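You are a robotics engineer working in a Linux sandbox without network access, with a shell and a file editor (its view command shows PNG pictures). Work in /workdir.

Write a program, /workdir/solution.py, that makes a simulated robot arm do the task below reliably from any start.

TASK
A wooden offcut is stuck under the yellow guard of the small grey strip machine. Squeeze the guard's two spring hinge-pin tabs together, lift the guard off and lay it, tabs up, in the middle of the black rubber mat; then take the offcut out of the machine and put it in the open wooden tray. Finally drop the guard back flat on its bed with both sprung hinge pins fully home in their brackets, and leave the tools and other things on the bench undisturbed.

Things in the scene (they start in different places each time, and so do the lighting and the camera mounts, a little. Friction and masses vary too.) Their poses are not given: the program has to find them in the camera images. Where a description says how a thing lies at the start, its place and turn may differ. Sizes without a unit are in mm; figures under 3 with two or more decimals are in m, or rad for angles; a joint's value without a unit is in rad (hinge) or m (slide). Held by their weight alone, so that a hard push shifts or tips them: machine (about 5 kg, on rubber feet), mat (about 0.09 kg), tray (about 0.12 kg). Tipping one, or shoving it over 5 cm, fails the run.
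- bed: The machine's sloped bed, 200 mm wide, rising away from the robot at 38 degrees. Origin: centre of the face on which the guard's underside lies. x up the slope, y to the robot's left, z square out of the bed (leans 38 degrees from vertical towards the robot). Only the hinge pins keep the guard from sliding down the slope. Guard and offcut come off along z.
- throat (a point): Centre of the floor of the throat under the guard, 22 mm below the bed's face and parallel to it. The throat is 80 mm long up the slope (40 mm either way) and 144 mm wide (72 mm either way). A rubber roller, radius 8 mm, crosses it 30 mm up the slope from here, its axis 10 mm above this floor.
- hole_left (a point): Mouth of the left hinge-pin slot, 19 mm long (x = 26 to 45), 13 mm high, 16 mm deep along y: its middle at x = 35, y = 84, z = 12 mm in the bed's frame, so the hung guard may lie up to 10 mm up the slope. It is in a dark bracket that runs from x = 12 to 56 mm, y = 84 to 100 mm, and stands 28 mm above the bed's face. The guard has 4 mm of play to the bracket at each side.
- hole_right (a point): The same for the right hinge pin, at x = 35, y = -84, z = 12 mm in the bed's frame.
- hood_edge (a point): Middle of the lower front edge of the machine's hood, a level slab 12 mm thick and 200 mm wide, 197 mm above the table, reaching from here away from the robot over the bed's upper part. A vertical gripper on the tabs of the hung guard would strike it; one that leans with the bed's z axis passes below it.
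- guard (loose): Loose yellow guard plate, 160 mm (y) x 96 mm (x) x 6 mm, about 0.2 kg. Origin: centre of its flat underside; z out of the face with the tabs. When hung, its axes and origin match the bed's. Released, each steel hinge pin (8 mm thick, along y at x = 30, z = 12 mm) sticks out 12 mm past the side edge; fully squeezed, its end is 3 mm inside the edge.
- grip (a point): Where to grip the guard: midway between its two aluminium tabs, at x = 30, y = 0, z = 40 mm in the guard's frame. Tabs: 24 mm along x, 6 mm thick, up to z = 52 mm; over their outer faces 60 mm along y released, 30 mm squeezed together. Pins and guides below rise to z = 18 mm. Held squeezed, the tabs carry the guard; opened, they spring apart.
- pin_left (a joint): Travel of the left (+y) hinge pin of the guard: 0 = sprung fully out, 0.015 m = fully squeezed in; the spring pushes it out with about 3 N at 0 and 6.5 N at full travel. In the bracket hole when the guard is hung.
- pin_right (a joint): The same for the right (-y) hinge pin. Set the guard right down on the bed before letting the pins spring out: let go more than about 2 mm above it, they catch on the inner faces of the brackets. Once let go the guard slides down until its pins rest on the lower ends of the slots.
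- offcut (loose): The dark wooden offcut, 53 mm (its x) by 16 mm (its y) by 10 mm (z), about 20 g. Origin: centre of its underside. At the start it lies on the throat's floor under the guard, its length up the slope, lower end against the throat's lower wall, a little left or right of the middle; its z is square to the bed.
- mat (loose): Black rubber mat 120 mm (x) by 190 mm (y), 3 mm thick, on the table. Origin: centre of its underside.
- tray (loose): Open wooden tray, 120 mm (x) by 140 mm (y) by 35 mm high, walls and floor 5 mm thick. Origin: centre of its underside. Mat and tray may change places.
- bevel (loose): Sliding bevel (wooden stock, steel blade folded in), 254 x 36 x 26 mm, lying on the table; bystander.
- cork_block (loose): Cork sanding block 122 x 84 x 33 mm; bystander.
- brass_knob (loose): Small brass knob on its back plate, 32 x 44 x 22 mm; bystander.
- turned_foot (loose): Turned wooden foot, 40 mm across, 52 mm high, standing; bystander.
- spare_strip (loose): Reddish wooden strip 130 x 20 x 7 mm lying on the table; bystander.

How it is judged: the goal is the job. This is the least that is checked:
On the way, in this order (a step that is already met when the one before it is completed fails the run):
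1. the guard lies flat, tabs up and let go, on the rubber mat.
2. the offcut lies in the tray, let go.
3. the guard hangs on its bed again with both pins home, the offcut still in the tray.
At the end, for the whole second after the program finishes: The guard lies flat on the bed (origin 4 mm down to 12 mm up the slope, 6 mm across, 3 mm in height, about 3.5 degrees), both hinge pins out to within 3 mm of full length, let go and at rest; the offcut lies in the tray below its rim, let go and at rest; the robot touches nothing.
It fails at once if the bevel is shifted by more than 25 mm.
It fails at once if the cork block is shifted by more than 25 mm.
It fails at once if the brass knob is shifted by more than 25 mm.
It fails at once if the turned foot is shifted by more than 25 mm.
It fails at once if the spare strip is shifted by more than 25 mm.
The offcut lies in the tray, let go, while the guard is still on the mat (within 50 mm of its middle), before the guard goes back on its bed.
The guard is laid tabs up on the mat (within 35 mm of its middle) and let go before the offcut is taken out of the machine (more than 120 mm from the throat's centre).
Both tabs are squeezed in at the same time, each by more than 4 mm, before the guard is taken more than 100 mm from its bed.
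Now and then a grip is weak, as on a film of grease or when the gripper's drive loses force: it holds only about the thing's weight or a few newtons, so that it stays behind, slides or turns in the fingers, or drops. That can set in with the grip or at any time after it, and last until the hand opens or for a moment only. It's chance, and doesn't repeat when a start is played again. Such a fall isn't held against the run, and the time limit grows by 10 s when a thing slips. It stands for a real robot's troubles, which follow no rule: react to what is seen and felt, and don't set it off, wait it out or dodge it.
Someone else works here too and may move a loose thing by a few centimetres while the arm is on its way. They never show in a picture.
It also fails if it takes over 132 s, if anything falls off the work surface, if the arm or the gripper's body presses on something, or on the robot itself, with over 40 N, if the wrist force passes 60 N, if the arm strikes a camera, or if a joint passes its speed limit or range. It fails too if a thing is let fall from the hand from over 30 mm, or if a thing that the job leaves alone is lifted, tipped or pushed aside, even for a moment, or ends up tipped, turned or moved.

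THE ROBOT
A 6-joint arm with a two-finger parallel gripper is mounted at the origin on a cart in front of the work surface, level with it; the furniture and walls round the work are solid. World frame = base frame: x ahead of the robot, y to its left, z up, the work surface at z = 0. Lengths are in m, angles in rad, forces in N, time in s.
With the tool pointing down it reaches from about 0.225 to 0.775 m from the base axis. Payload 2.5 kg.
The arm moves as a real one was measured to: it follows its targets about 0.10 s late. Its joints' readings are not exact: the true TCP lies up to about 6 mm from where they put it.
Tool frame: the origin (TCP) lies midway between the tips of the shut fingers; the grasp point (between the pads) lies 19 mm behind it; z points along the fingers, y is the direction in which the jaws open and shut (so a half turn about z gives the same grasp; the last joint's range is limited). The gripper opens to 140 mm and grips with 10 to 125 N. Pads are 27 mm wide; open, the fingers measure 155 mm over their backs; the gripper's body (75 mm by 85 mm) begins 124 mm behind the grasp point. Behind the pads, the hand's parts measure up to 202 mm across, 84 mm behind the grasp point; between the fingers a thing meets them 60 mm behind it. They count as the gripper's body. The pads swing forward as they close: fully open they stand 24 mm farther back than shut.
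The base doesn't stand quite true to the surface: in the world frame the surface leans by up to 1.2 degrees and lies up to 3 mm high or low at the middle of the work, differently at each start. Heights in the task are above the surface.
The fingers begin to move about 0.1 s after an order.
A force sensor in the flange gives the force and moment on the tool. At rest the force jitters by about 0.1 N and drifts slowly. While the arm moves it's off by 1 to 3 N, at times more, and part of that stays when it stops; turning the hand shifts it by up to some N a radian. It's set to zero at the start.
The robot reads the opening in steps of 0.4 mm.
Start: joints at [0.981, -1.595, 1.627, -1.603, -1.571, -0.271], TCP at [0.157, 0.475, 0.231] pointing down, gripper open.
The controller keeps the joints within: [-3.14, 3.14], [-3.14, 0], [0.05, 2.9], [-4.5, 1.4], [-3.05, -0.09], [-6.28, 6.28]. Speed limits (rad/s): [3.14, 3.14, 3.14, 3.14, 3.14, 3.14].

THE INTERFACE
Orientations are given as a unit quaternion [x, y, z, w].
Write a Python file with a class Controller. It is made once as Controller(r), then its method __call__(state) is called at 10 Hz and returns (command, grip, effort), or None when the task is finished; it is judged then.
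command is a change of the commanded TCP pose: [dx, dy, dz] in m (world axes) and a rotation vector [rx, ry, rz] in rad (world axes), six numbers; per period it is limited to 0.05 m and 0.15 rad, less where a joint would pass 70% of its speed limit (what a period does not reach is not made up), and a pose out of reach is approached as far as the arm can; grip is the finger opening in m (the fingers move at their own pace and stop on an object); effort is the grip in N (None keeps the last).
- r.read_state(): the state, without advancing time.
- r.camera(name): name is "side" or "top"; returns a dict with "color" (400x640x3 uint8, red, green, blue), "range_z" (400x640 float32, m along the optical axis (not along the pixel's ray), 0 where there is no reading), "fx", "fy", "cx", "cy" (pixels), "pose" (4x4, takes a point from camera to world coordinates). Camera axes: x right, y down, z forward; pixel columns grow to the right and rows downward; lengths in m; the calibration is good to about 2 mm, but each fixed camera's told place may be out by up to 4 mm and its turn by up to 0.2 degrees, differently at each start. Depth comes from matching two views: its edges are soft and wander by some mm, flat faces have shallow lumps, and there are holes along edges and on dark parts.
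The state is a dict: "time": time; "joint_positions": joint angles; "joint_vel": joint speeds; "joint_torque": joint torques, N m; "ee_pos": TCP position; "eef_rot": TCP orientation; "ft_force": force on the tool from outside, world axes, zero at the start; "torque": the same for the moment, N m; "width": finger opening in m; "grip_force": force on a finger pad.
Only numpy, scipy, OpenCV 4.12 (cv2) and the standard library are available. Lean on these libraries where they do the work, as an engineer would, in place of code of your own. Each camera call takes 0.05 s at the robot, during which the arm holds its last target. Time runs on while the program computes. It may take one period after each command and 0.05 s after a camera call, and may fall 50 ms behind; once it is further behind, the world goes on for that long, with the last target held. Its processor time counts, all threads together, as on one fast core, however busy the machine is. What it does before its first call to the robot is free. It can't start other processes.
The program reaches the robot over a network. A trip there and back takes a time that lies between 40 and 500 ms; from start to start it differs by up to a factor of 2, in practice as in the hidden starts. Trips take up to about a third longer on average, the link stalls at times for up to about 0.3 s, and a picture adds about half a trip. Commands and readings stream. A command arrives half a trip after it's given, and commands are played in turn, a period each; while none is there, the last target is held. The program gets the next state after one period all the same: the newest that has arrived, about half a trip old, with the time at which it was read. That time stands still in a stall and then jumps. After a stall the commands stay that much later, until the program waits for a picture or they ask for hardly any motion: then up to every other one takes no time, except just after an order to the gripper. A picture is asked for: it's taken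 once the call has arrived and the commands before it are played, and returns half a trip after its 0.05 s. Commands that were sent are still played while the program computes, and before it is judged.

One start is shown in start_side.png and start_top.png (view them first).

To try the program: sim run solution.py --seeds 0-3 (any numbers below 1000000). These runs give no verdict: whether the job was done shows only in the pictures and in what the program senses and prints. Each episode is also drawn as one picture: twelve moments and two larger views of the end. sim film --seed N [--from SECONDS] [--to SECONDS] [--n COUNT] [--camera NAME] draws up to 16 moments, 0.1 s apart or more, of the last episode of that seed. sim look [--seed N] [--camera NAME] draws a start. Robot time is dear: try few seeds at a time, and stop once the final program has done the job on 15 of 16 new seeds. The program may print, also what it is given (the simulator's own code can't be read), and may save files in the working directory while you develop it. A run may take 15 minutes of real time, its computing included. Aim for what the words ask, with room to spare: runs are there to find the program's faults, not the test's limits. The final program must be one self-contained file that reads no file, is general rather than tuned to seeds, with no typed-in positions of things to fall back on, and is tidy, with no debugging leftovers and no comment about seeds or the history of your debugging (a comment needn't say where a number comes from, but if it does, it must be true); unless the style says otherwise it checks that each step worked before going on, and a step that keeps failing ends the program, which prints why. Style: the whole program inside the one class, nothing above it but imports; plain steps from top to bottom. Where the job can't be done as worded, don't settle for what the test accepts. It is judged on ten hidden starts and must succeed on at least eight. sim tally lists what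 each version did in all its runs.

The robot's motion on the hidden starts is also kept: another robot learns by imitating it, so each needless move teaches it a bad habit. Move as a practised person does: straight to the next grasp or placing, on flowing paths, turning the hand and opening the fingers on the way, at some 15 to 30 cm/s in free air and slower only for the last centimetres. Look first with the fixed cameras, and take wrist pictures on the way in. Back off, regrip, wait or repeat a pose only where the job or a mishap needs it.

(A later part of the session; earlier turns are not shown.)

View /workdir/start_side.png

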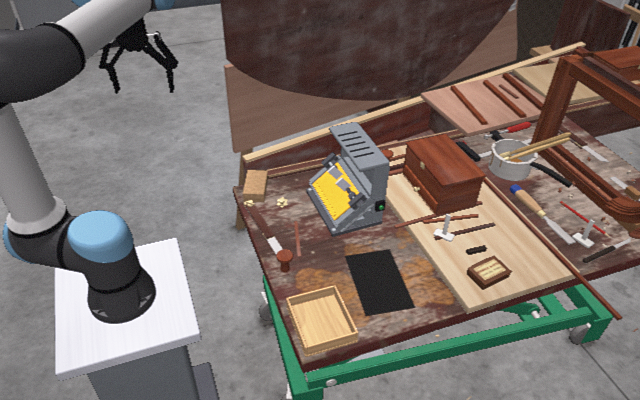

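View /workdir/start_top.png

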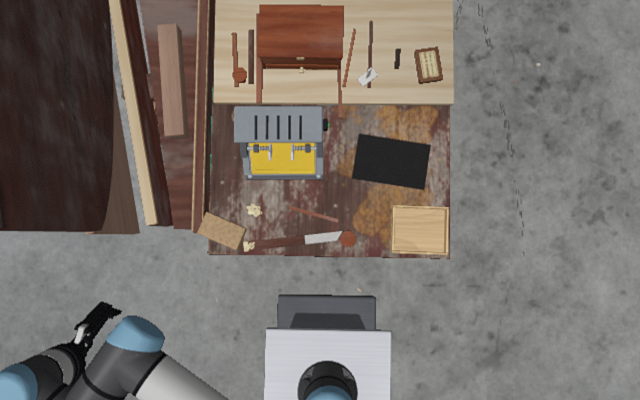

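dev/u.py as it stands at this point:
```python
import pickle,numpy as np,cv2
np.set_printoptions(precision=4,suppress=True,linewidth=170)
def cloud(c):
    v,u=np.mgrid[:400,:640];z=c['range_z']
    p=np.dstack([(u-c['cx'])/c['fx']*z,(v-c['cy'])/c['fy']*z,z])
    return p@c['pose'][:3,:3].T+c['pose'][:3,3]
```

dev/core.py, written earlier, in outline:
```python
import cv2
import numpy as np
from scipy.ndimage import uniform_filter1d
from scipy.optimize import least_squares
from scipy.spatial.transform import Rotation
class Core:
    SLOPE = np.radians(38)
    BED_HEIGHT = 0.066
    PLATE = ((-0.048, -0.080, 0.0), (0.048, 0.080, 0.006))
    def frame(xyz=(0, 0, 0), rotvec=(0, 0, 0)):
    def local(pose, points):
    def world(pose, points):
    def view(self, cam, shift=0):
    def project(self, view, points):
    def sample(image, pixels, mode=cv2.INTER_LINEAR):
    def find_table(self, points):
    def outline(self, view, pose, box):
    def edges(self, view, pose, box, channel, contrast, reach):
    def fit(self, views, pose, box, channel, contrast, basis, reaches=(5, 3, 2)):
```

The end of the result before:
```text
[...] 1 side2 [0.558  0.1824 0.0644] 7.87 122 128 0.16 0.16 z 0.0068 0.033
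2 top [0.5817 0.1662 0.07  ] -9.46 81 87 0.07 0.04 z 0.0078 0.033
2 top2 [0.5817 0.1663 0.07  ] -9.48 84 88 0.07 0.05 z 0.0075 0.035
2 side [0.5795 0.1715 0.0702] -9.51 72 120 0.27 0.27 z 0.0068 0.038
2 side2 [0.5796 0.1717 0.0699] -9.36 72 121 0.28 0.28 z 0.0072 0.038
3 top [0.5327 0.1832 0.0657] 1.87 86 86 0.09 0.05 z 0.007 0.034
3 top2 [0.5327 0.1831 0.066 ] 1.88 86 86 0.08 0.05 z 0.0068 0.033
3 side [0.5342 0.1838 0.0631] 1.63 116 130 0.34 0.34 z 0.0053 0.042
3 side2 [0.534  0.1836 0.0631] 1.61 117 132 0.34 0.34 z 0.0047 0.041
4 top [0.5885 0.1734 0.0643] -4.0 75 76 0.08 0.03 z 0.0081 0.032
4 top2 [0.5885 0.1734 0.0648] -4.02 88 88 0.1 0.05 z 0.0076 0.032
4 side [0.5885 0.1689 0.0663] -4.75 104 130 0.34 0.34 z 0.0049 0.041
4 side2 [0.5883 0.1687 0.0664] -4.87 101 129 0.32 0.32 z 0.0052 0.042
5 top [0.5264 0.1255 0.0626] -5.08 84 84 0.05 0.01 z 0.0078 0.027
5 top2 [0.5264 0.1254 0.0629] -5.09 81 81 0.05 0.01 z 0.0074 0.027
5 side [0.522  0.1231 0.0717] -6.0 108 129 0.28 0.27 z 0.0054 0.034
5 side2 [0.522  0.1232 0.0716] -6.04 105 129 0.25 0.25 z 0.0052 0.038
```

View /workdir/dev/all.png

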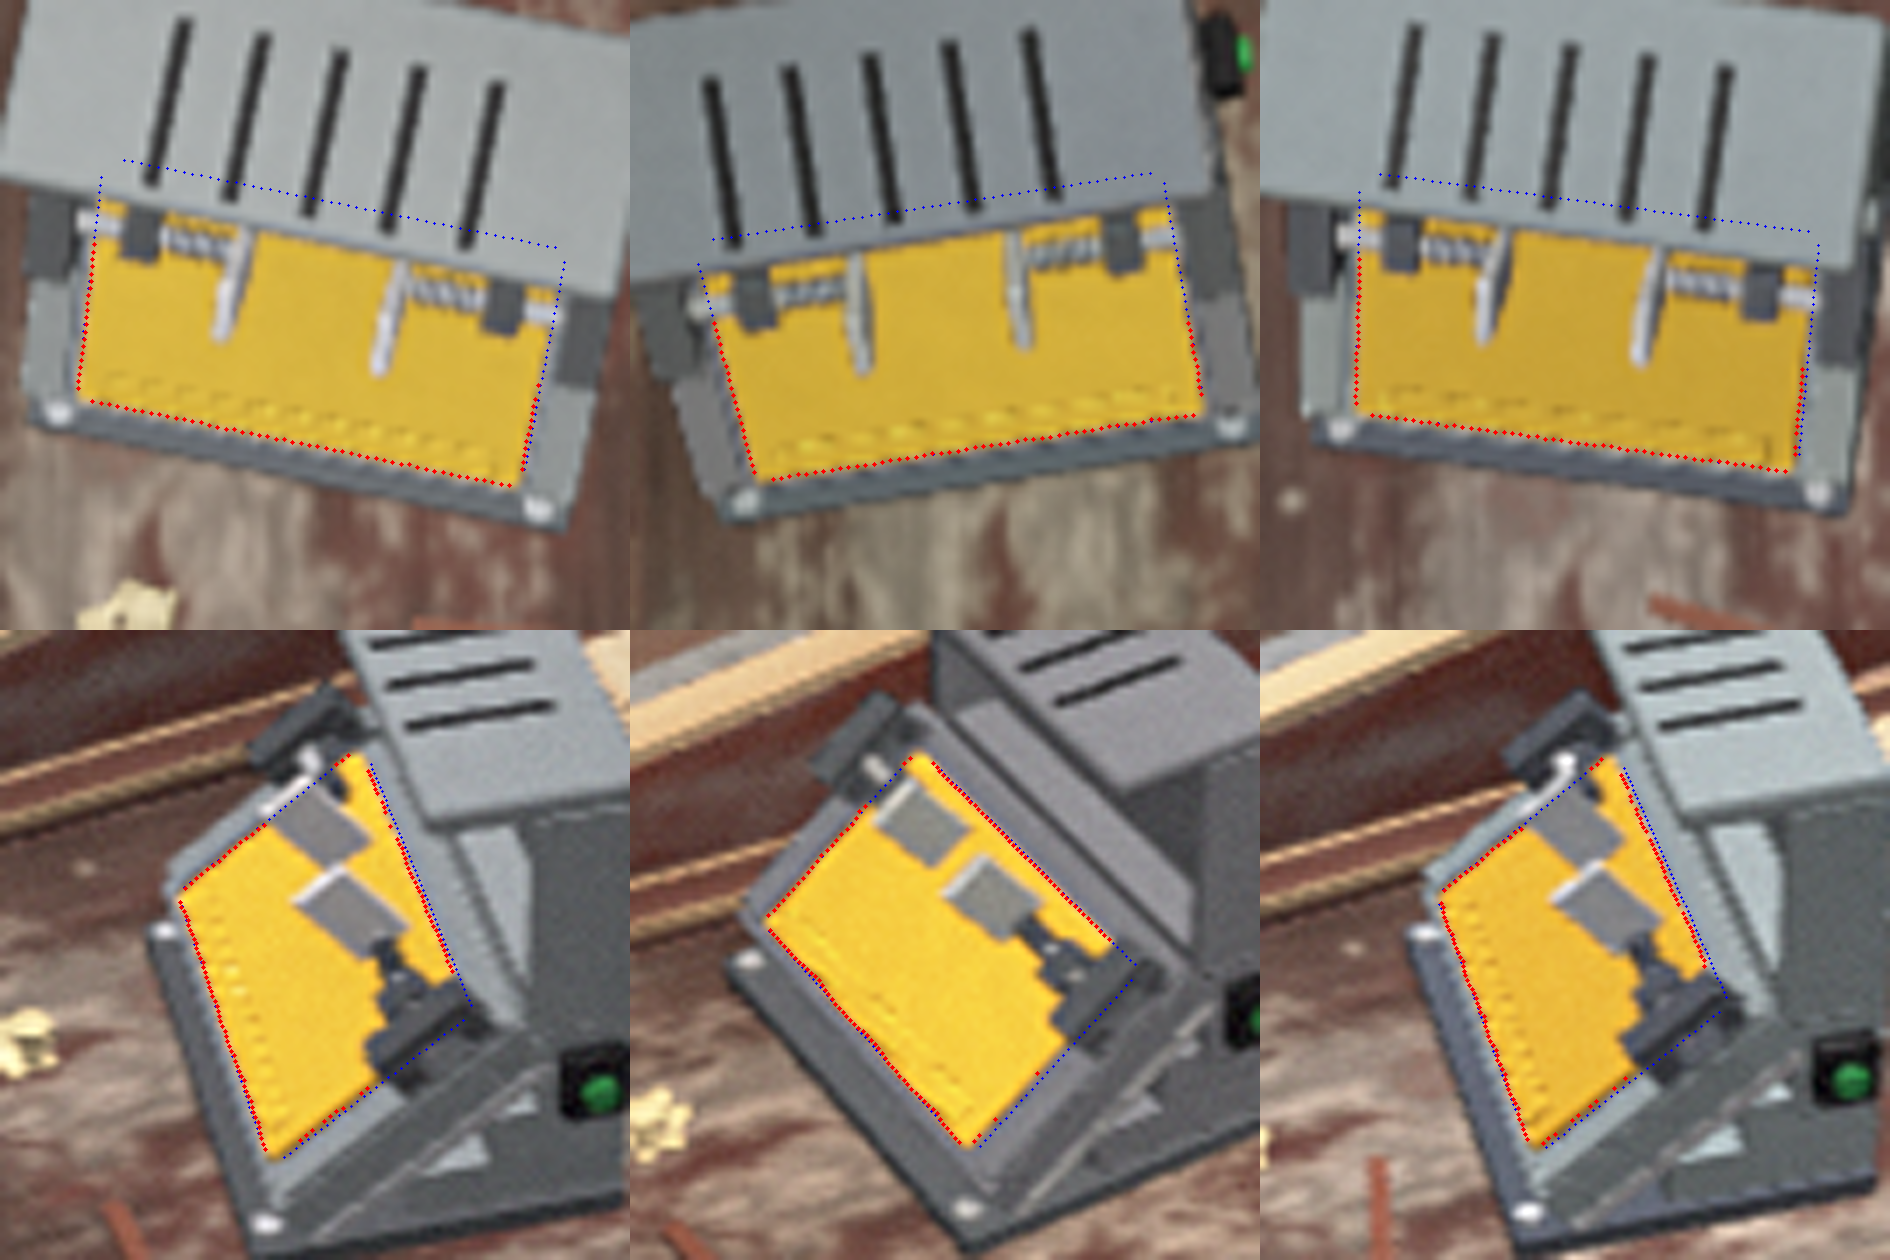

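```bash
cd /workdir; cat > dev/exp_tail.py <<'E'

import pickle
class Controller(Core):
    PLATE = ((-0.048, -0.080, 0.0035), (0.048, 0.080, 0.006))
    DOWN=np.diag([1.,-1,-1,1])
    def __init__(s,r):
        s.r=r; s.log=[]; s.pics={}; s.state=r.read_state(); s.target=s.tcp(); s.grip=.14; s.effort=15; s.tag=''
        s.g=s.job()
    def tcp(s):
        return s.frame(s.state['ee_pos'],Rotation.from_quat(s.state['eef_rot']).as_rotvec())
    def __call__(s,st):
        s.state=st; s.log.append((s.tag,st,s.target.copy(),s.grip))
        p=next(s.g,None)
        if p is None:
            pickle.dump(dict(log=s.log,pics=s.pics,B=s.B,T=s.T,shift=s.shift),open('data/exp_%d.pkl'%(s.pics['start'][0]['top']['pose'][0,3]*1e6),'wb')); return None
        c=np.r_[p[:3,3]-s.target[:3,3],Rotation.from_matrix(p[:3,:3]@s.target[:3,:3].T).as_rotvec()]
        s.target=p
        return c,s.grip,s.effort
    def snap(s,k):
        d={n:s.r.camera(n) for n in('top','side')}; s.pics[k]=(d,s.target.copy(),s.r.read_state()); return d
    def wait(s,n):
        for _ in range(n): yield s.target
    def move(s,*legs,w=4):
        R0=Rotation.from_matrix(s.target[:3,:3]); knots=[np.r_[s.target[:3,3],0,0,0]];ts=[0]
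        for p,v in legs:
            k=np.r_[p[:3,3],(Rotation.from_matrix(p[:3,:3])*R0.inv()).as_rotvec()];d=k-knots[-1]
            ts.append(ts[-1]+max(np.linalg.norm(d[:3])/v,np.linalg.norm(d[3:])/.9,1e-3));knots.append(k)
        t=np.arange(1,np.ceil(ts[-1]*10)+w)*.1
        path=np.mean([[np.interp(t-.1*j,ts,c) for c in np.array(knots).T] for j in range(w)],0).T
        for k in path: yield s.frame(k[:3],(Rotation.from_rotvec(k[3:])*R0).as_rotvec())
    def job(s):
        C=s;d=s.snap('start');Gs={};Ts={}
        for n in('top','side'):
            v=C.view(d[n]);T=C.find_table(v['xyz'].reshape(-1,3))
            y=v['is_yellow']&(abs(v['xyz'][...,0]-.5)<.25)&(abs(v['xyz'][...,1])<.35)
            _,lab,st,_=cv2.connectedComponentsWithStats(y.astype('u1'));y=lab==1+st[1:,4].argmax()
            p=C.local(T,v['xyz'][y])
            if n=='top':
                (cx,cy),(w,h),a=cv2.minAreaRect(p[:,:2].astype('f4'));a=np.radians((a+45)%90-45)
                B=T@C.frame((cx+.008,cy,.066),(0,0,a))@C.frame(rotvec=(0,-C.SLOPE,0))
            B0=B.copy();B0[2,3]+=.066-C.local(T,B[:3,3])[2]
            Rl=B0[:3,:3].T@T[:3,:3]
            basis=np.array([np.r_[Rl[:,0]*.02,0,0,0],np.r_[Rl[:,1]*.02,0,0,0],np.r_[0,0,0,Rl[:,2]*.2]])
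            B,k=C.fit([v],B0,C.PLATE,'yellow',70,basis if n=='top' else basis[:2],(7,4,2,2));Gs[n]=B;Ts[n]=T
        B=Gs['top'].copy();B[:3,3]=(B[:3,3]+Gs['side'][:3,3])/2;s.B=B;s.shift={n:B[:3,3]-Gs[n][:3,3] for n in Gs}
        T=Ts['top'];T[:3,3]+=s.shift['top'];s.T=T
        h=d['top'];v=C.view(h,s.shift['top']);m=(v['hsv'][...,2]<60)&(v['hsv'][...,1]<70)&(abs(v['xyz'][...,2])<.02)&(abs(v['xyz'][...,0]-.5)<.2)&(abs(v['xyz'][...,1])<.35)
        M=C.local(T,np.median(v['xyz'][m],0));M=T@C.frame((M[0],M[1],.003))
        at=lambda F,x,y,z:F@s.frame((x,y,z))@s.DOWN
        s.grip=.085;s.tag='go'
        yield from s.move((at(B,.03,0,.16),.28),(at(B,.03,0,.065),.15))
        yield from s.wait(2);s.snap('pre');s.tag='down'
        yield from s.move((at(B,.03,0,.027),.06));yield from s.wait(2);s.snap('at')
        s.tag='close';s.grip=.02;yield from s.wait(20);s.snap('closed')
        s.tag='firm';s.effort=40;yield from s.wait(6)
        s.tag='press';f0=s.state['ft_force']
        for i in range(15):
            yield s.target@s.frame((0,0,.0002))
            if np.linalg.norm(s.state['ft_force']-f0)>12:break
        yield from s.wait(5);s.tag='lift'
        yield from s.move((at(B,.03,0,.072),.08));yield from s.wait(2);s.snap('lifted');s.tag='carry'
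        yield from s.move((at(B,.03,0,.13),.15),(at(M,.03,0,.14),.25),(at(M,.03,0,.075),.15));yield from s.wait(2);s.snap('overmat')
        s.tag='place';yield from s.move((at(M,.03,0,.035),.06));yield from s.wait(4);f0=s.state['ft_force']
        for i in range(40):
            yield s.target@s.frame((0,0,.0005))
            if np.linalg.norm(s.state['ft_force']-f0)>4:break
        yield from s.wait(5);s.tag='open56';s.grip=.054;yield from s.wait(12);s.tag='open';s.grip=.085;yield from s.wait(8)
        yield from s.move((at(M,.03,0,.08),.1));yield from s.wait(2);s.snap('released');s.grip=.045;s.tag='go2'
        yield from s.move((at(M,.03,0,.14),.2),(at(B,-.013,0,.14),.25),(at(B,-.013,0,.04),.15));yield from s.wait(2);s.snap('throat')
E
cat dev/core.py dev/exp_tail.py > dev/exp.py; sim run dev/exp.py --seeds 0-1; ls data pics
```

```text
seed 0: ran (29.63 s, 0.19 s of it while the program computed)
  peaks (forces smoothed over 0.04 s; joint_speed as a share of its limit): {'wrist_N': 53.2, 'joint_speed': 0.33}
seed 1: ran (30.37 s, 0.14 s of it while the program computed)
  peaks (forces smoothed over 0.04 s; joint_speed as a share of its limit): {'wrist_N': 55.59, 'joint_speed': 0.3}
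seed 0 drawn, picture: /workdir/pics/film_8_0.png
seed 1 drawn, picture: /workdir/pics/film_8_1.png
2 run
data:
exp_420087.pkl
exp_445745.pkl
s0.pkl
s1.pkl
s2.pkl
s3.pkl
s4.pkl
s5.pkl

pics:
film_8_0.png
film_8_1.png
```

```bash
cd /workdir; cat > dev/l.py <<'E'
from u import *
import sys
from scipy.spatial.transform import Rotation as R
d=pickle.load(open(sys.argv[1],'rb'))
np.set_printoptions(precision=1)
for tag,st,T,g in d['log']:
    if len(sys.argv)>2 and tag not in sys.argv[2:]: continue
    print(tag,'%.2f'%st['time'],'lag',(T[:3,3]-st['ee_pos'])@T[:3,:3]*1e3,'F',st['ft_force']@T[:3,:3],'M',st['torque']@T[:3,:3]*10,'w %.1f gf %.1f'%(st['width']*1e3,st['grip_force']),'pos',st['ee_pos']@T[:3,2]*1e4//1/10)
E
python3 dev/l.py data/exp_420087.pkl down close firm press lift place open56 open
cat > dev/p.py <<'E'
from u import *
from core import *
import sys
C=Core();d=pickle.load(open(sys.argv[1],'rb'));cols=[]
for k in sys.argv[2:]:
    p,T,st=d['pics'][k];col=[]
    for n in('top','side'):
        v=C.view(p[n],d['shift'][n]);c=C.project(v,T[:3,3]).astype(int)-60
        col.append(cv2.resize(v['color'][c[1]:c[1]+120,c[0]:c[0]+120,::-1],None,fx=5,fy=5,interpolation=cv2.INTER_CUBIC))
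        for sg in(-1,1):
          for x in(-.0135,.0135):
            cv2.circle(col[-1],tuple(((C.project(v,C.world(T,np.array([x,sg*st['width']/2,0])))-c+.5)*5).astype(int)),2,(0,255,0),-1)
    cols.append(np.vstack(col))
cv2.imwrite('dev/all.png',np.hstack(cols))
E
python3 dev/p.py data/exp_420087.pkl pre at lifted
```

View /workdir/dev/all.png

View /workdir/pics/film_8_0.png

```text
down 4.51 lag [0.  0.  1.5] F [ 8.9  7.5 -0.2] M [-2.4 -8.7  1. ] w 85.0 gf 0.0 pos 202.3
down 4.62 lag [-0.  -0.   4.5] F [ 8.8  7.5 -0.3] M [-2.4 -8.9  1.1] w 85.0 gf 0.0 pos 202.3
down 4.72 lag [-0.   0.   8.8] F [ 9.   7.3 -0.4] M [-2.4 -8.8  1. ] w 85.0 gf 0.0 pos 202.5
down 4.81 lag [-0.   0.  13.8] F [ 8.7  7.7 -0.5] M [-2.5 -8.8  0.9] w 85.0 gf 0.0 pos 203.5
down 4.92 lag [-0.1  0.  16.7] F [ 9.   7.2 -0.5] M [-2.4 -8.9  0.9] w 85.0 gf 0.0 pos 206.6
down 5.03 lag [-0.1  0.  18.5] F [ 8.9  7.4 -0.4] M [-2.3 -8.7  1.1] w 85.0 gf 0.0 pos 210.8
down 5.12 lag [-0.1  0.  18.3] F [ 8.4  7.5 -0.5] M [-2.4 -8.8  1.2] w 85.0 gf 0.0 pos 216.0
down 5.22 lag [-0.   0.  15.4] F [9.5 7.6 0. ] M [-2.3 -8.7  1.1] w 85.0 gf 0.0 pos 222.5
down 5.33 lag [ 0.  -0.  11.5] F [8.4 7.2 0.5] M [-2.4 -8.8  1. ] w 85.0 gf 0.0 pos 228.4
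down 5.42 lag [ 0.  -0.   7.3] F [8.4 7.2 0.2] M [-2.5 -8.8  1. ] w 85.0 gf 0.0 pos 233.1
down 5.53 lag [ 0.1 -0.   3.2] F [ 9.1  7.7 -0.2] M [-2.3 -8.7  0.9] w 85.0 gf 0.0 pos 237.1
down 5.61 lag [ 0.1 -0.   1.2] F [ 9.   7.1 -0.2] M [-2.4 -8.8  1. ] w 85.0 gf 0.0 pos 239.1
close 6.47 lag [-0.  0.  0.] F [ 9.   7.1 -0.4] M [-2.5 -8.8  1. ] w 85.0 gf 0.0 pos 240.3
close 6.58 lag [-0.  0.  0.] F [ 8.9  7.4 -0.1] M [-2.5 -8.7  0.9] w 85.0 gf 0.0 pos 240.3
close 6.67 lag [0. 0. 0.] F [ 9.   7.3 -0.3] M [-2.4 -8.7  1.1] w 85.0 gf 0.0 pos 240.3
close 6.78 lag [-0.  0.  0.] F [9.  7.5 0. ] M [-2.4 -8.8  1.1] w 64.6 gf 0.0 pos 240.3
close 6.87 lag [-0.4  0.2  0.3] F [ 7.9  7.  -9.9] M [ -1.5 -12.2   0.6] w 42.0 gf 4.8 pos 240.1
close 6.96 lag [-0.6  0.4  0.5] F [  6.2   7.3 -15.5] M [ -1.2 -16.9  -0.5] w 28.7 gf 15.7 pos 239.8
close 7.08 lag [-0.6  0.4  0.5] F [  6.8   7.2 -14.5] M [ -1.  -15.7  -0.4] w 28.7 gf 15.6 pos 239.8
close 7.17 lag [-0.6  0.4  0.5] F [  6.5   7.1 -14.4] M [ -1.1 -15.8  -0.5] w 28.7 gf 15.6 pos 239.8
close 7.28 lag [-0.6  0.4  0.5] F [  6.7   7.1 -14.3] M [ -1.2 -15.6  -0.4] w 28.7 gf 15.6 pos 239.8
close 7.37 lag [-0.6  0.4  0.5] F [  6.6   7.1 -14.5] M [ -1.1 -15.8  -0.5] w 28.7 gf 15.6 pos 239.8
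close 7.47 lag [-0.6  0.4  0.5] F [  6.7   7.2 -14.4] M [ -1.  -15.8  -0.4] w 28.7 gf 15.6 pos 239.8
close 7.58 lag [-0.6  0.4  0.5] F [  6.8   7.2 -14.5] M [ -1.1 -15.7  -0.4] w 28.7 gf 15.6 pos 239.8
close 7.67 lag [-0.6  0.4  0.5] F [  6.8   7.2 -14.6] M [ -1.1 -15.7  -0.4] w 28.7 gf 15.6 pos 239.8
close 7.76 lag [-0.6  0.4  0.5] F [  6.7   7.1 -14.4] M [ -0.9 -15.7  -0.4] w 28.7 gf 15.6 pos 239.8
close 7.88 lag [-0.6  0.4  0.5] F [  6.6   7.1 -14.3] M [ -1.2 -15.6  -0.5] w 28.7 gf 15.6 pos 239.8
close 7.97 lag [-0.6  0.4  0.5] F [  6.7   7.2 -14.4] M [ -1.  -15.8  -0.5] w 28.7 gf 15.6 pos 239.8
close 8.07 lag [-0.6  0.4  0.5] F [  6.9   7.  -14.4] M [ -1.  -15.7  -0.4] w 28.7 gf 15.6 pos 239.8
close 8.18 lag [-0.6  0.4  0.5] F [  6.9   7.1 -14.4] M [ -1.  -15.6  -0.5] w 28.7 gf 15.6 pos 239.8
close 8.28 lag [-0.6  0.4  0.5] F [  6.8   7.1 -14.3] M [ -1.  -15.7  -0.5] w 28.7 gf 15.6 pos 239.8
close 8.36 lag [-0.6  0.4  0.5] F [  6.8   7.3 -14.5] M [ -1.  -15.8  -0.4] w 28.7 gf 15.6 pos 239.8
firm 9.22 lag [-0.6  0.4  0.5] F [  6.7   7.4 -14.4] M [ -1.  -15.8  -0.5] w 28.7 gf 15.6 pos 239.8
firm 9.34 lag [-0.6  0.4  0.5] F [  6.8   7.2 -14.4] M [ -1.1 -15.7  -0.5] w 28.7 gf 15.6 pos 239.8
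firm 9.44 lag [-0.9  0.4  0.8] F [  5.3   8.6 -23.4] M [ -4.5 -21.2  -1.3] w 26.5 gf 39.5 pos 239.5
firm 9.55 lag [-0.9  0.4  0.8] F [  5.4   8.5 -22.8] M [ -4.3 -20.7  -1.4] w 26.5 gf 39.4 pos 239.5
firm 9.65 lag [-0.9  0.4  0.8] F [  5.4   8.7 -22.8] M [ -4.3 -20.8  -1.4] w 26.5 gf 39.4 pos 239.5
firm 9.75 lag [-0.9  0.4  0.8] F [  5.3   8.7 -22.8] M [ -4.2 -20.8  -1.5] w 26.5 gf 39.4 pos 239.5
press 9.85 lag [-0.9  0.4  1. ] F [  5.6   8.5 -22.7] M [ -4.4 -20.7  -1.4] w 26.5 gf 39.4 pos 239.5
press 9.95 lag [-0.9  0.4  1.2] F [  5.5   8.5 -22.8] M [ -4.4 -20.9  -1.5] w 26.5 gf 39.4 pos 239.5
press 10.03 lag [-0.9  0.4  1.4] F [  5.2   8.5 -23.3] M [ -4.5 -21.5  -1.4] w 26.5 gf 39.5 pos 239.5
press 10.15 lag [-0.9  0.4  1.5] F [  4.    9.  -28.6] M [ -6.7 -26.   -1.4] w 26.5 gf 40.1 pos 239.6
press 10.25 lag [-1.   0.5  1.6] F [  2.7   9.9 -33.9] M [ -9.  -30.8  -1.5] w 26.8 gf 40.7 pos 239.7
press 10.34 lag [-1.1  0.5  1.7] F [  1.6  10.5 -38. ] M [-11.  -35.2  -1.5] w 26.8 gf 41.2 pos 239.8
press 10.44 lag [-1.1  0.5  1.6] F [  0.3  10.8 -43.1] M [-13.1 -39.8  -1.8] w 26.8 gf 41.7 pos 239.9
press 10.55 lag [-1.2  0.5  1.5] F [ -1.1  11.5 -48.1] M [-15.3 -45.   -1.6] w 26.8 gf 42.3 pos 240.0
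press 10.64 lag [-1.2  0.5  1.5] F [ -2.2  12.4 -51.7] M [-17.1 -48.4  -1.7] w 26.8 gf 42.7 pos 240.1
press 10.74 lag [-1.3  0.5  1.5] F [ -2.2  12.4 -51.9] M [-17.4 -49.   -1.7] w 26.8 gf 42.7 pos 240.0
press 10.84 lag [-1.2  0.5  1.5] F [ -2.2  12.2 -51.8] M [-17.3 -48.9  -1.6] w 26.8 gf 42.7 pos 240.1
lift 10.95 lag [-1.2  0.5 -0.5] F [ -2.2  12.3 -51.9] M [-17.6 -48.8  -1.8] w 26.8 gf 42.7 pos 240.1
lift 11.03 lag [-1.2  0.5 -4.5] F [ -2.2  12.4 -51.9] M [-17.4 -48.8  -1.7] w 26.8 gf 42.7 pos 240.1
lift 11.15 lag [ -1.1   0.6 -10.4] F [ -0.4  11.1 -41.4] M [-13.5 -41.5  -1.6] w 26.8 gf 41.5 pos 239.9
lift 11.25 lag [ -0.4   0.4 -17.4] F [7.7 6.9 0.5] M [  0.5 -12.4   1.4] w 26.5 gf 38.9 pos 238.9
lift 11.35 lag [  0.5   0.  -22.6] F [7.2 7.3 2.6] M [ -2.5 -13.7   1.1] w 26.5 gf 39.0 pos 236.1
lift 11.45 lag [  0.5  -0.1 -24.9] F [7.2 7.6 3.5] M [ -2.5 -13.6   1. ] w 26.5 gf 39.0 pos 230.8
lift 11.55 lag [  0.5  -0.  -23. ] F [7.4 7.2 2.6] M [ -2.4 -13.7   1. ] w 26.5 gf 39.0 pos 223.5
lift 11.65 lag [  0.4  -0.  -18.7] F [8.2 7.3 2.1] M [ -2.5 -13.4   1.1] w 26.5 gf 39.0 pos 215.5
lift 11.75 lag [  0.3   0.  -12.7] F [7.9 8.1 2.2] M [ -2.5 -13.8   1.1] w 26.5 gf 39.0 pos 208.0
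lift 11.83 lag [ 0.3  0.  -7.6] F [7.2 7.7 2.1] M [ -2.4 -13.6   1.1] w 26.5 gf 39.0 pos 202.9
lift 11.94 lag [ 0.3  0.  -2.9] F [7.9 7.1 2.5] M [ -2.4 -13.6   1. ] w 26.5 gf 39.0 pos 198.3
place 16.37 lag [0.1 0.1 1.2] F [7.2 7.2 2. ] M [-2.3  3.2  1. ] w 26.1 gf 41.7 pos -82.3
place 16.40 lag [0.1 0.1 4.2] F [7.  7.2 2.1] M [-2.3  3.2  1.1] w 26.1 gf 41.7 pos -82.3
place 16.56 lag [0.1 0.1 8.6] F [7.  7.3 1.8] M [-2.3  3.2  0.8] w 26.1 gf 41.7 pos -82.1
place 16.66 lag [ 0.1  0.1 13.4] F [6.7 7.  1.6] M [-2.1  3.1  0.7] w 26.1 gf 41.7 pos -80.9
place 16.76 lag [ 0.1  0.1 16.8] F [6.6 6.7 1.7] M [-2.3  3.   0.9] w 26.1 gf 41.7 pos -78.3
place 16.87 lag [ 0.1  0.1 18.2] F [7.2 7.3 1.5] M [-2.2  3.1  0.9] w 26.1 gf 41.7 pos -73.7
place 16.97 lag [ 0.1  0.1 18.1] F [6.4 7.6 1.9] M [-2.4  2.8  0.8] w 26.1 gf 41.7 pos -68.1
place 17.06 lag [ 0.1  0.1 16.6] F [7.1 7.4 1.5] M [-2.2  3.   0.8] w 26.1 gf 41.7 pos -62.6
place 17.14 lag [ 0.1  0.1 14.1] F [7.  6.6 1.7] M [-2.2  3.   0.7] w 26.1 gf 41.7 pos -57.6
place 17.26 lag [0.2 0.1 8.6] F [6.8 7.4 2.2] M [-2.4  3.1  0.9] w 26.1 gf 41.7 pos -51.1
place 17.37 lag [0.2 0.1 4. ] F [6.8 7.4 2.5] M [-2.3  3.1  0.8] w 26.1 gf 41.7 pos -46.5
place 17.47 lag [0.2 0.1 1.2] F [6.8 7.8 2.5] M [-2.4  3.   0.9] w 26.1 gf 41.7 pos -43.7
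place 17.55 lag [0.2 0.1 0.1] F [6.7 7.2 2.7] M [-2.4  3.   0.7] w 26.1 gf 41.7 pos -42.6
place 17.67 lag [ 0.2  0.1 -0.3] F [6.4 7.5 2.3] M [-2.5  2.9  0.9] w 26.1 gf 41.7 pos -42.3
place 17.77 lag [0.2 0.1 0.2] F [6.3 7.4 2.5] M [-2.4  2.9  1. ] w 26.1 gf 41.7 pos -42.3
place 17.86 lag [0.1 0.1 0.7] F [6.6 7.2 2.6] M [-2.5  2.9  0.9] w 26.1 gf 41.7 pos -42.3
place 17.97 lag [0.1 0.1 1.2] F [6.4 7.4 2.2] M [-2.4  2.9  0.8] w 26.1 gf 41.7 pos -42.2
place 18.06 lag [0.1 0.1 1.4] F [6.7 7.3 2.3] M [-2.3  3.   0.9] w 26.1 gf 41.7 pos -41.9
place 18.16 lag [0.2 0.1 1.4] F [6.7 7.2 2.2] M [-2.2  3.1  0.7] w 26.1 gf 41.7 pos -41.4
place 18.26 lag [0.1 0.1 1.4] F [6.6 7.3 2.1] M [-2.3  3.1  0.9] w 26.1 gf 41.7 pos -40.9
place 18.36 lag [0.1 0.1 1.4] F [6.8 7.4 1.9] M [-2.4  3.1  0.9] w 26.1 gf 41.7 pos -40.4
place 18.47 lag [0.2 0.1 1.3] F [6.9 7.5 2.1] M [-2.4  3.1  0.9] w 26.1 gf 41.7 pos -39.8
place 18.57 lag [0.1 0.1 1.3] F [6.8 7.2 1.6] M [-2.3  3.2  0.8] w 26.1 gf 41.7 pos -39.3
place 18.66 lag [0.2 0.1 1.3] F [6.9 7.2 2.3] M [-2.4  2.9  0.9] w 26.1 gf 41.7 pos -38.9
place 18.76 lag [0.1 0.1 1.4] F [6.6 7.1 1.9] M [-2.1  3.1  0.9] w 26.1 gf 41.7 pos -38.4
place 18.87 lag [0.2 0.1 1.3] F [6.9 7.1 2. ] M [-2.2  3.   0.8] w 26.1 gf 41.7 pos -37.8
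place 18.97 lag [0.2 0.1 1.3] F [6.8 7.2 2.1] M [-2.4  3.2  0.9] w 26.1 gf 41.7 pos -37.3
place 19.05 lag [0.2 0.1 1.4] F [7.2 7.5 2. ] M [-2.4  3.2  0.9] w 26.1 gf 41.7 pos -36.9
place 19.16 lag [0.2 0.1 1.4] F [6.8 7.2 1.9] M [-2.3  3.1  0.9] w 26.1 gf 41.7 pos -36.4
place 19.27 lag [0.1 0.1 1.3] F [6.8 7.  2.1] M [-2.1  3.1  0.8] w 26.1 gf 41.7 pos -35.8
place 19.34 lag [0.1 0.1 1.4] F [6.7 7.1 2.3] M [-2.2  3.   0.9] w 26.1 gf 41.7 pos -35.5
place 19.46 lag [0.2 0.1 1.4] F [6.7 7.1 2. ] M [-2.3  3.2  0.9] w 26.1 gf 41.7 pos -34.9
place 19.56 lag [0.2 0.1 1.4] F [7.2 7.1 1.8] M [-2.2  3.3  0.9] w 26.1 gf 41.7 pos -34.4
place 19.67 lag [0.2 0.1 1.3] F [6.8 6.7 1.9] M [-2.1  3.1  0.8] w 26.1 gf 41.7 pos -33.8
place 19.75 lag [0.1 0.1 1.4] F [6.5 7.4 0.4] M [-2.5  2.2  0.8] w 26.1 gf 41.9 pos -33.5
place 19.85 lag [ 0.1 -0.   1.7] F [ 4.6  6.7 -4.3] M [ 0.3 -4.7  1.1] w 26.1 gf 42.3 pos -33.2
place 19.97 lag [-0.  -0.1  1.6] F [ 2.7  5.9 -9.9] M [  3.6 -12.5   1.2] w 26.1 gf 42.8 pos -33.1
place 20.07 lag [-0.1 -0.1  1.4] F [  0.9   4.9 -14.2] M [  6.3 -19.1   1.4] w 26.1 gf 43.3 pos -32.9
place 20.16 lag [-0.1 -0.1  1.3] F [ -0.6   4.1 -17.6] M [  8.2 -24.2   1.6] w 26.1 gf 43.6 pos -32.9
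place 20.26 lag [-0.1 -0.1  1.3] F [ -0.8   4.  -17.8] M [  8.5 -24.7   1.5] w 26.1 gf 43.6 pos -32.9
place 20.37 lag [-0.1 -0.1  1.3] F [ -1.    4.2 -17.8] M [  8.6 -24.8   1.6] w 26.1 gf 43.6 pos -32.9
open56 20.45 lag [-0.1 -0.1  1.3] F [ -0.9   4.1 -17.7] M [  8.6 -24.6   1.6] w 26.1 gf 43.6 pos -32.9
open56 20.56 lag [-0.1 -0.1  1.3] F [ -0.8   4.2 -17.6] M [  8.6 -24.7   1.6] w 26.1 gf 43.6 pos -32.9
open56 20.67 lag [-0.1 -0.1  1.3] F [ -0.8   4.  -17.6] M [  8.6 -24.9   1.6] w 26.1 gf 43.6 pos -32.9
open56 20.77 lag [0.  0.  0.4] F [5.9 7.  0.6] M [-1.4  0.8  0.1] w 42.3 gf 5.3 pos -31.9
open56 20.86 lag [ 0.1  0.1 -0.1] F [6.6 7.3 1.4] M [-2.1  2.3  0.7] w 54.1 gf 3.7 pos -31.4
open56 20.95 lag [ 0.1  0.1 -0.2] F [6.5 7.  1.2] M [-2.1  2.1  0.8] w 54.1 gf 3.7 pos -31.3
open56 21.07 lag [ 0.1  0.1 -0.2] F [6.6 7.1 1.3] M [-2.   2.2  0.6] w 54.1 gf 3.7 pos -31.3
open56 21.15 lag [ 0.1  0.1 -0.2] F [6.7 7.  1.3] M [-2.   2.3  0.7] w 54.1 gf 3.7 pos -31.3
open56 21.25 lag [ 0.1  0.1 -0.2] F [6.6 7.2 1.4] M [-2.   2.2  0.7] w 54.1 gf 3.7 pos -31.3
open56 21.35 lag [ 0.1  0.1 -0.2] F [6.6 7.3 1.3] M [-2.   2.5  0.8] w 54.1 gf 3.7 pos -31.3
open56 21.46 lag [ 0.1  0.1 -0.2] F [6.7 6.9 1.4] M [-2.1  2.3  0.8] w 54.1 gf 3.7 pos -31.3
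open56 21.57 lag [ 0.1  0.1 -0.2] F [6.8 7.  1.3] M [-2.1  2.3  0.6] w 54.1 gf 3.7 pos -31.3
open 21.67 lag [ 0.1  0.1 -0.2] F [6.7 7.1 1.3] M [-1.9  2.4  0.8] w 54.1 gf 3.7 pos -31.3
open 21.76 lag [ 0.1  0.1 -0.2] F [6.5 7.1 1.2] M [-2.1  2.3  0.8] w 54.1 gf 3.7 pos -31.3
open 21.86 lag [ 0.1  0.1 -0.2] F [6.6 7.3 1.3] M [-2.   2.4  0.7] w 54.1 gf 3.7 pos -31.3
open 21.95 lag [ 0.1  0.1 -0.2] F [ 6.5  7.2 -0.4] M [-2.7  2.2  0.8] w 63.9 gf 0.0 pos -31.3
open 22.07 lag [-0.  0.  0.] F [ 6.8  7.  -0.6] M [-2.3  2.2  0.8] w 85.0 gf 0.0 pos -31.5
open 22.17 lag [0. 0. 0.] F [ 6.5  7.  -0.5] M [-2.2  2.3  0.7] w 85.0 gf 0.0 pos -31.5
open 22.27 lag [-0.  0.  0.] F [ 6.6  6.9 -0.5] M [-2.2  2.6  0.9] w 85.0 gf 0.0 pos -31.5
open 22.35 lag [0. 0. 0.] F [ 6.5  6.7 -0.3] M [-2.3  2.4  0.9] w 85.0 gf 0.0 pos -31.5
open 22.45 lag [ 0.   0.  -2.5] F [ 6.6  7.  -0.4] M [-2.3  2.4  0.8] w 85.0 gf 0.0 pos -31.5
open 22.56 lag [-0.   0.  -7.5] F [ 6.6  7.1 -0.4] M [-2.3  2.5  0.8] w 85.0 gf 0.0 pos -31.5
open 22.66 lag [  0.1   0.  -14.9] F [ 6.4  7.  -0.1] M [-2.2  2.2  0.7] w 85.0 gf 0.0 pos -31.6
open 22.77 lag [  0.1   0.  -22.9] F [6.7 7.1 0.1] M [-2.3  2.5  0.8] w 85.0 gf 0.0 pos -33.6
open 22.85 lag [  0.1   0.  -29.4] F [7.2 6.8 1. ] M [-2.3  2.5  0.7] w 85.0 gf 0.0 pos -37.2
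open 22.97 lag [  0.1   0.  -30.5] F [6.  7.5 1.1] M [-2.5  2.4  0.8] w 85.0 gf 0.0 pos -45.0
open 23.05 lag [  0.1  -0.  -29.4] F [ 5.9  7.5 -0.2] M [-2.5  2.3  0.8] w 85.0 gf 0.0 pos -52.6
open 23.17 lag [ -0.   -0.  -21.8] F [6.2 6.6 0.5] M [-2.2  2.4  0.9] w 85.0 gf 0.0 pos -64.2
open 23.27 lag [ -0.1  -0.  -14.2] F [6.4 7.3 0.2] M [-2.4  2.4  0.9] w 85.0 gf 0.0 pos -73.4
open 23.36 lag [-0.1 -0.  -7.6] F [6.9 6.9 0.1] M [-2.5  2.3  0.7] w 85.0 gf 0.0 pos -79.9
open 23.47 lag [-0.1 -0.  -2.5] F [6.7 7.5 0. ] M [-2.2  2.4  0.8] w 85.0 gf 0.0 pos -85.0
```

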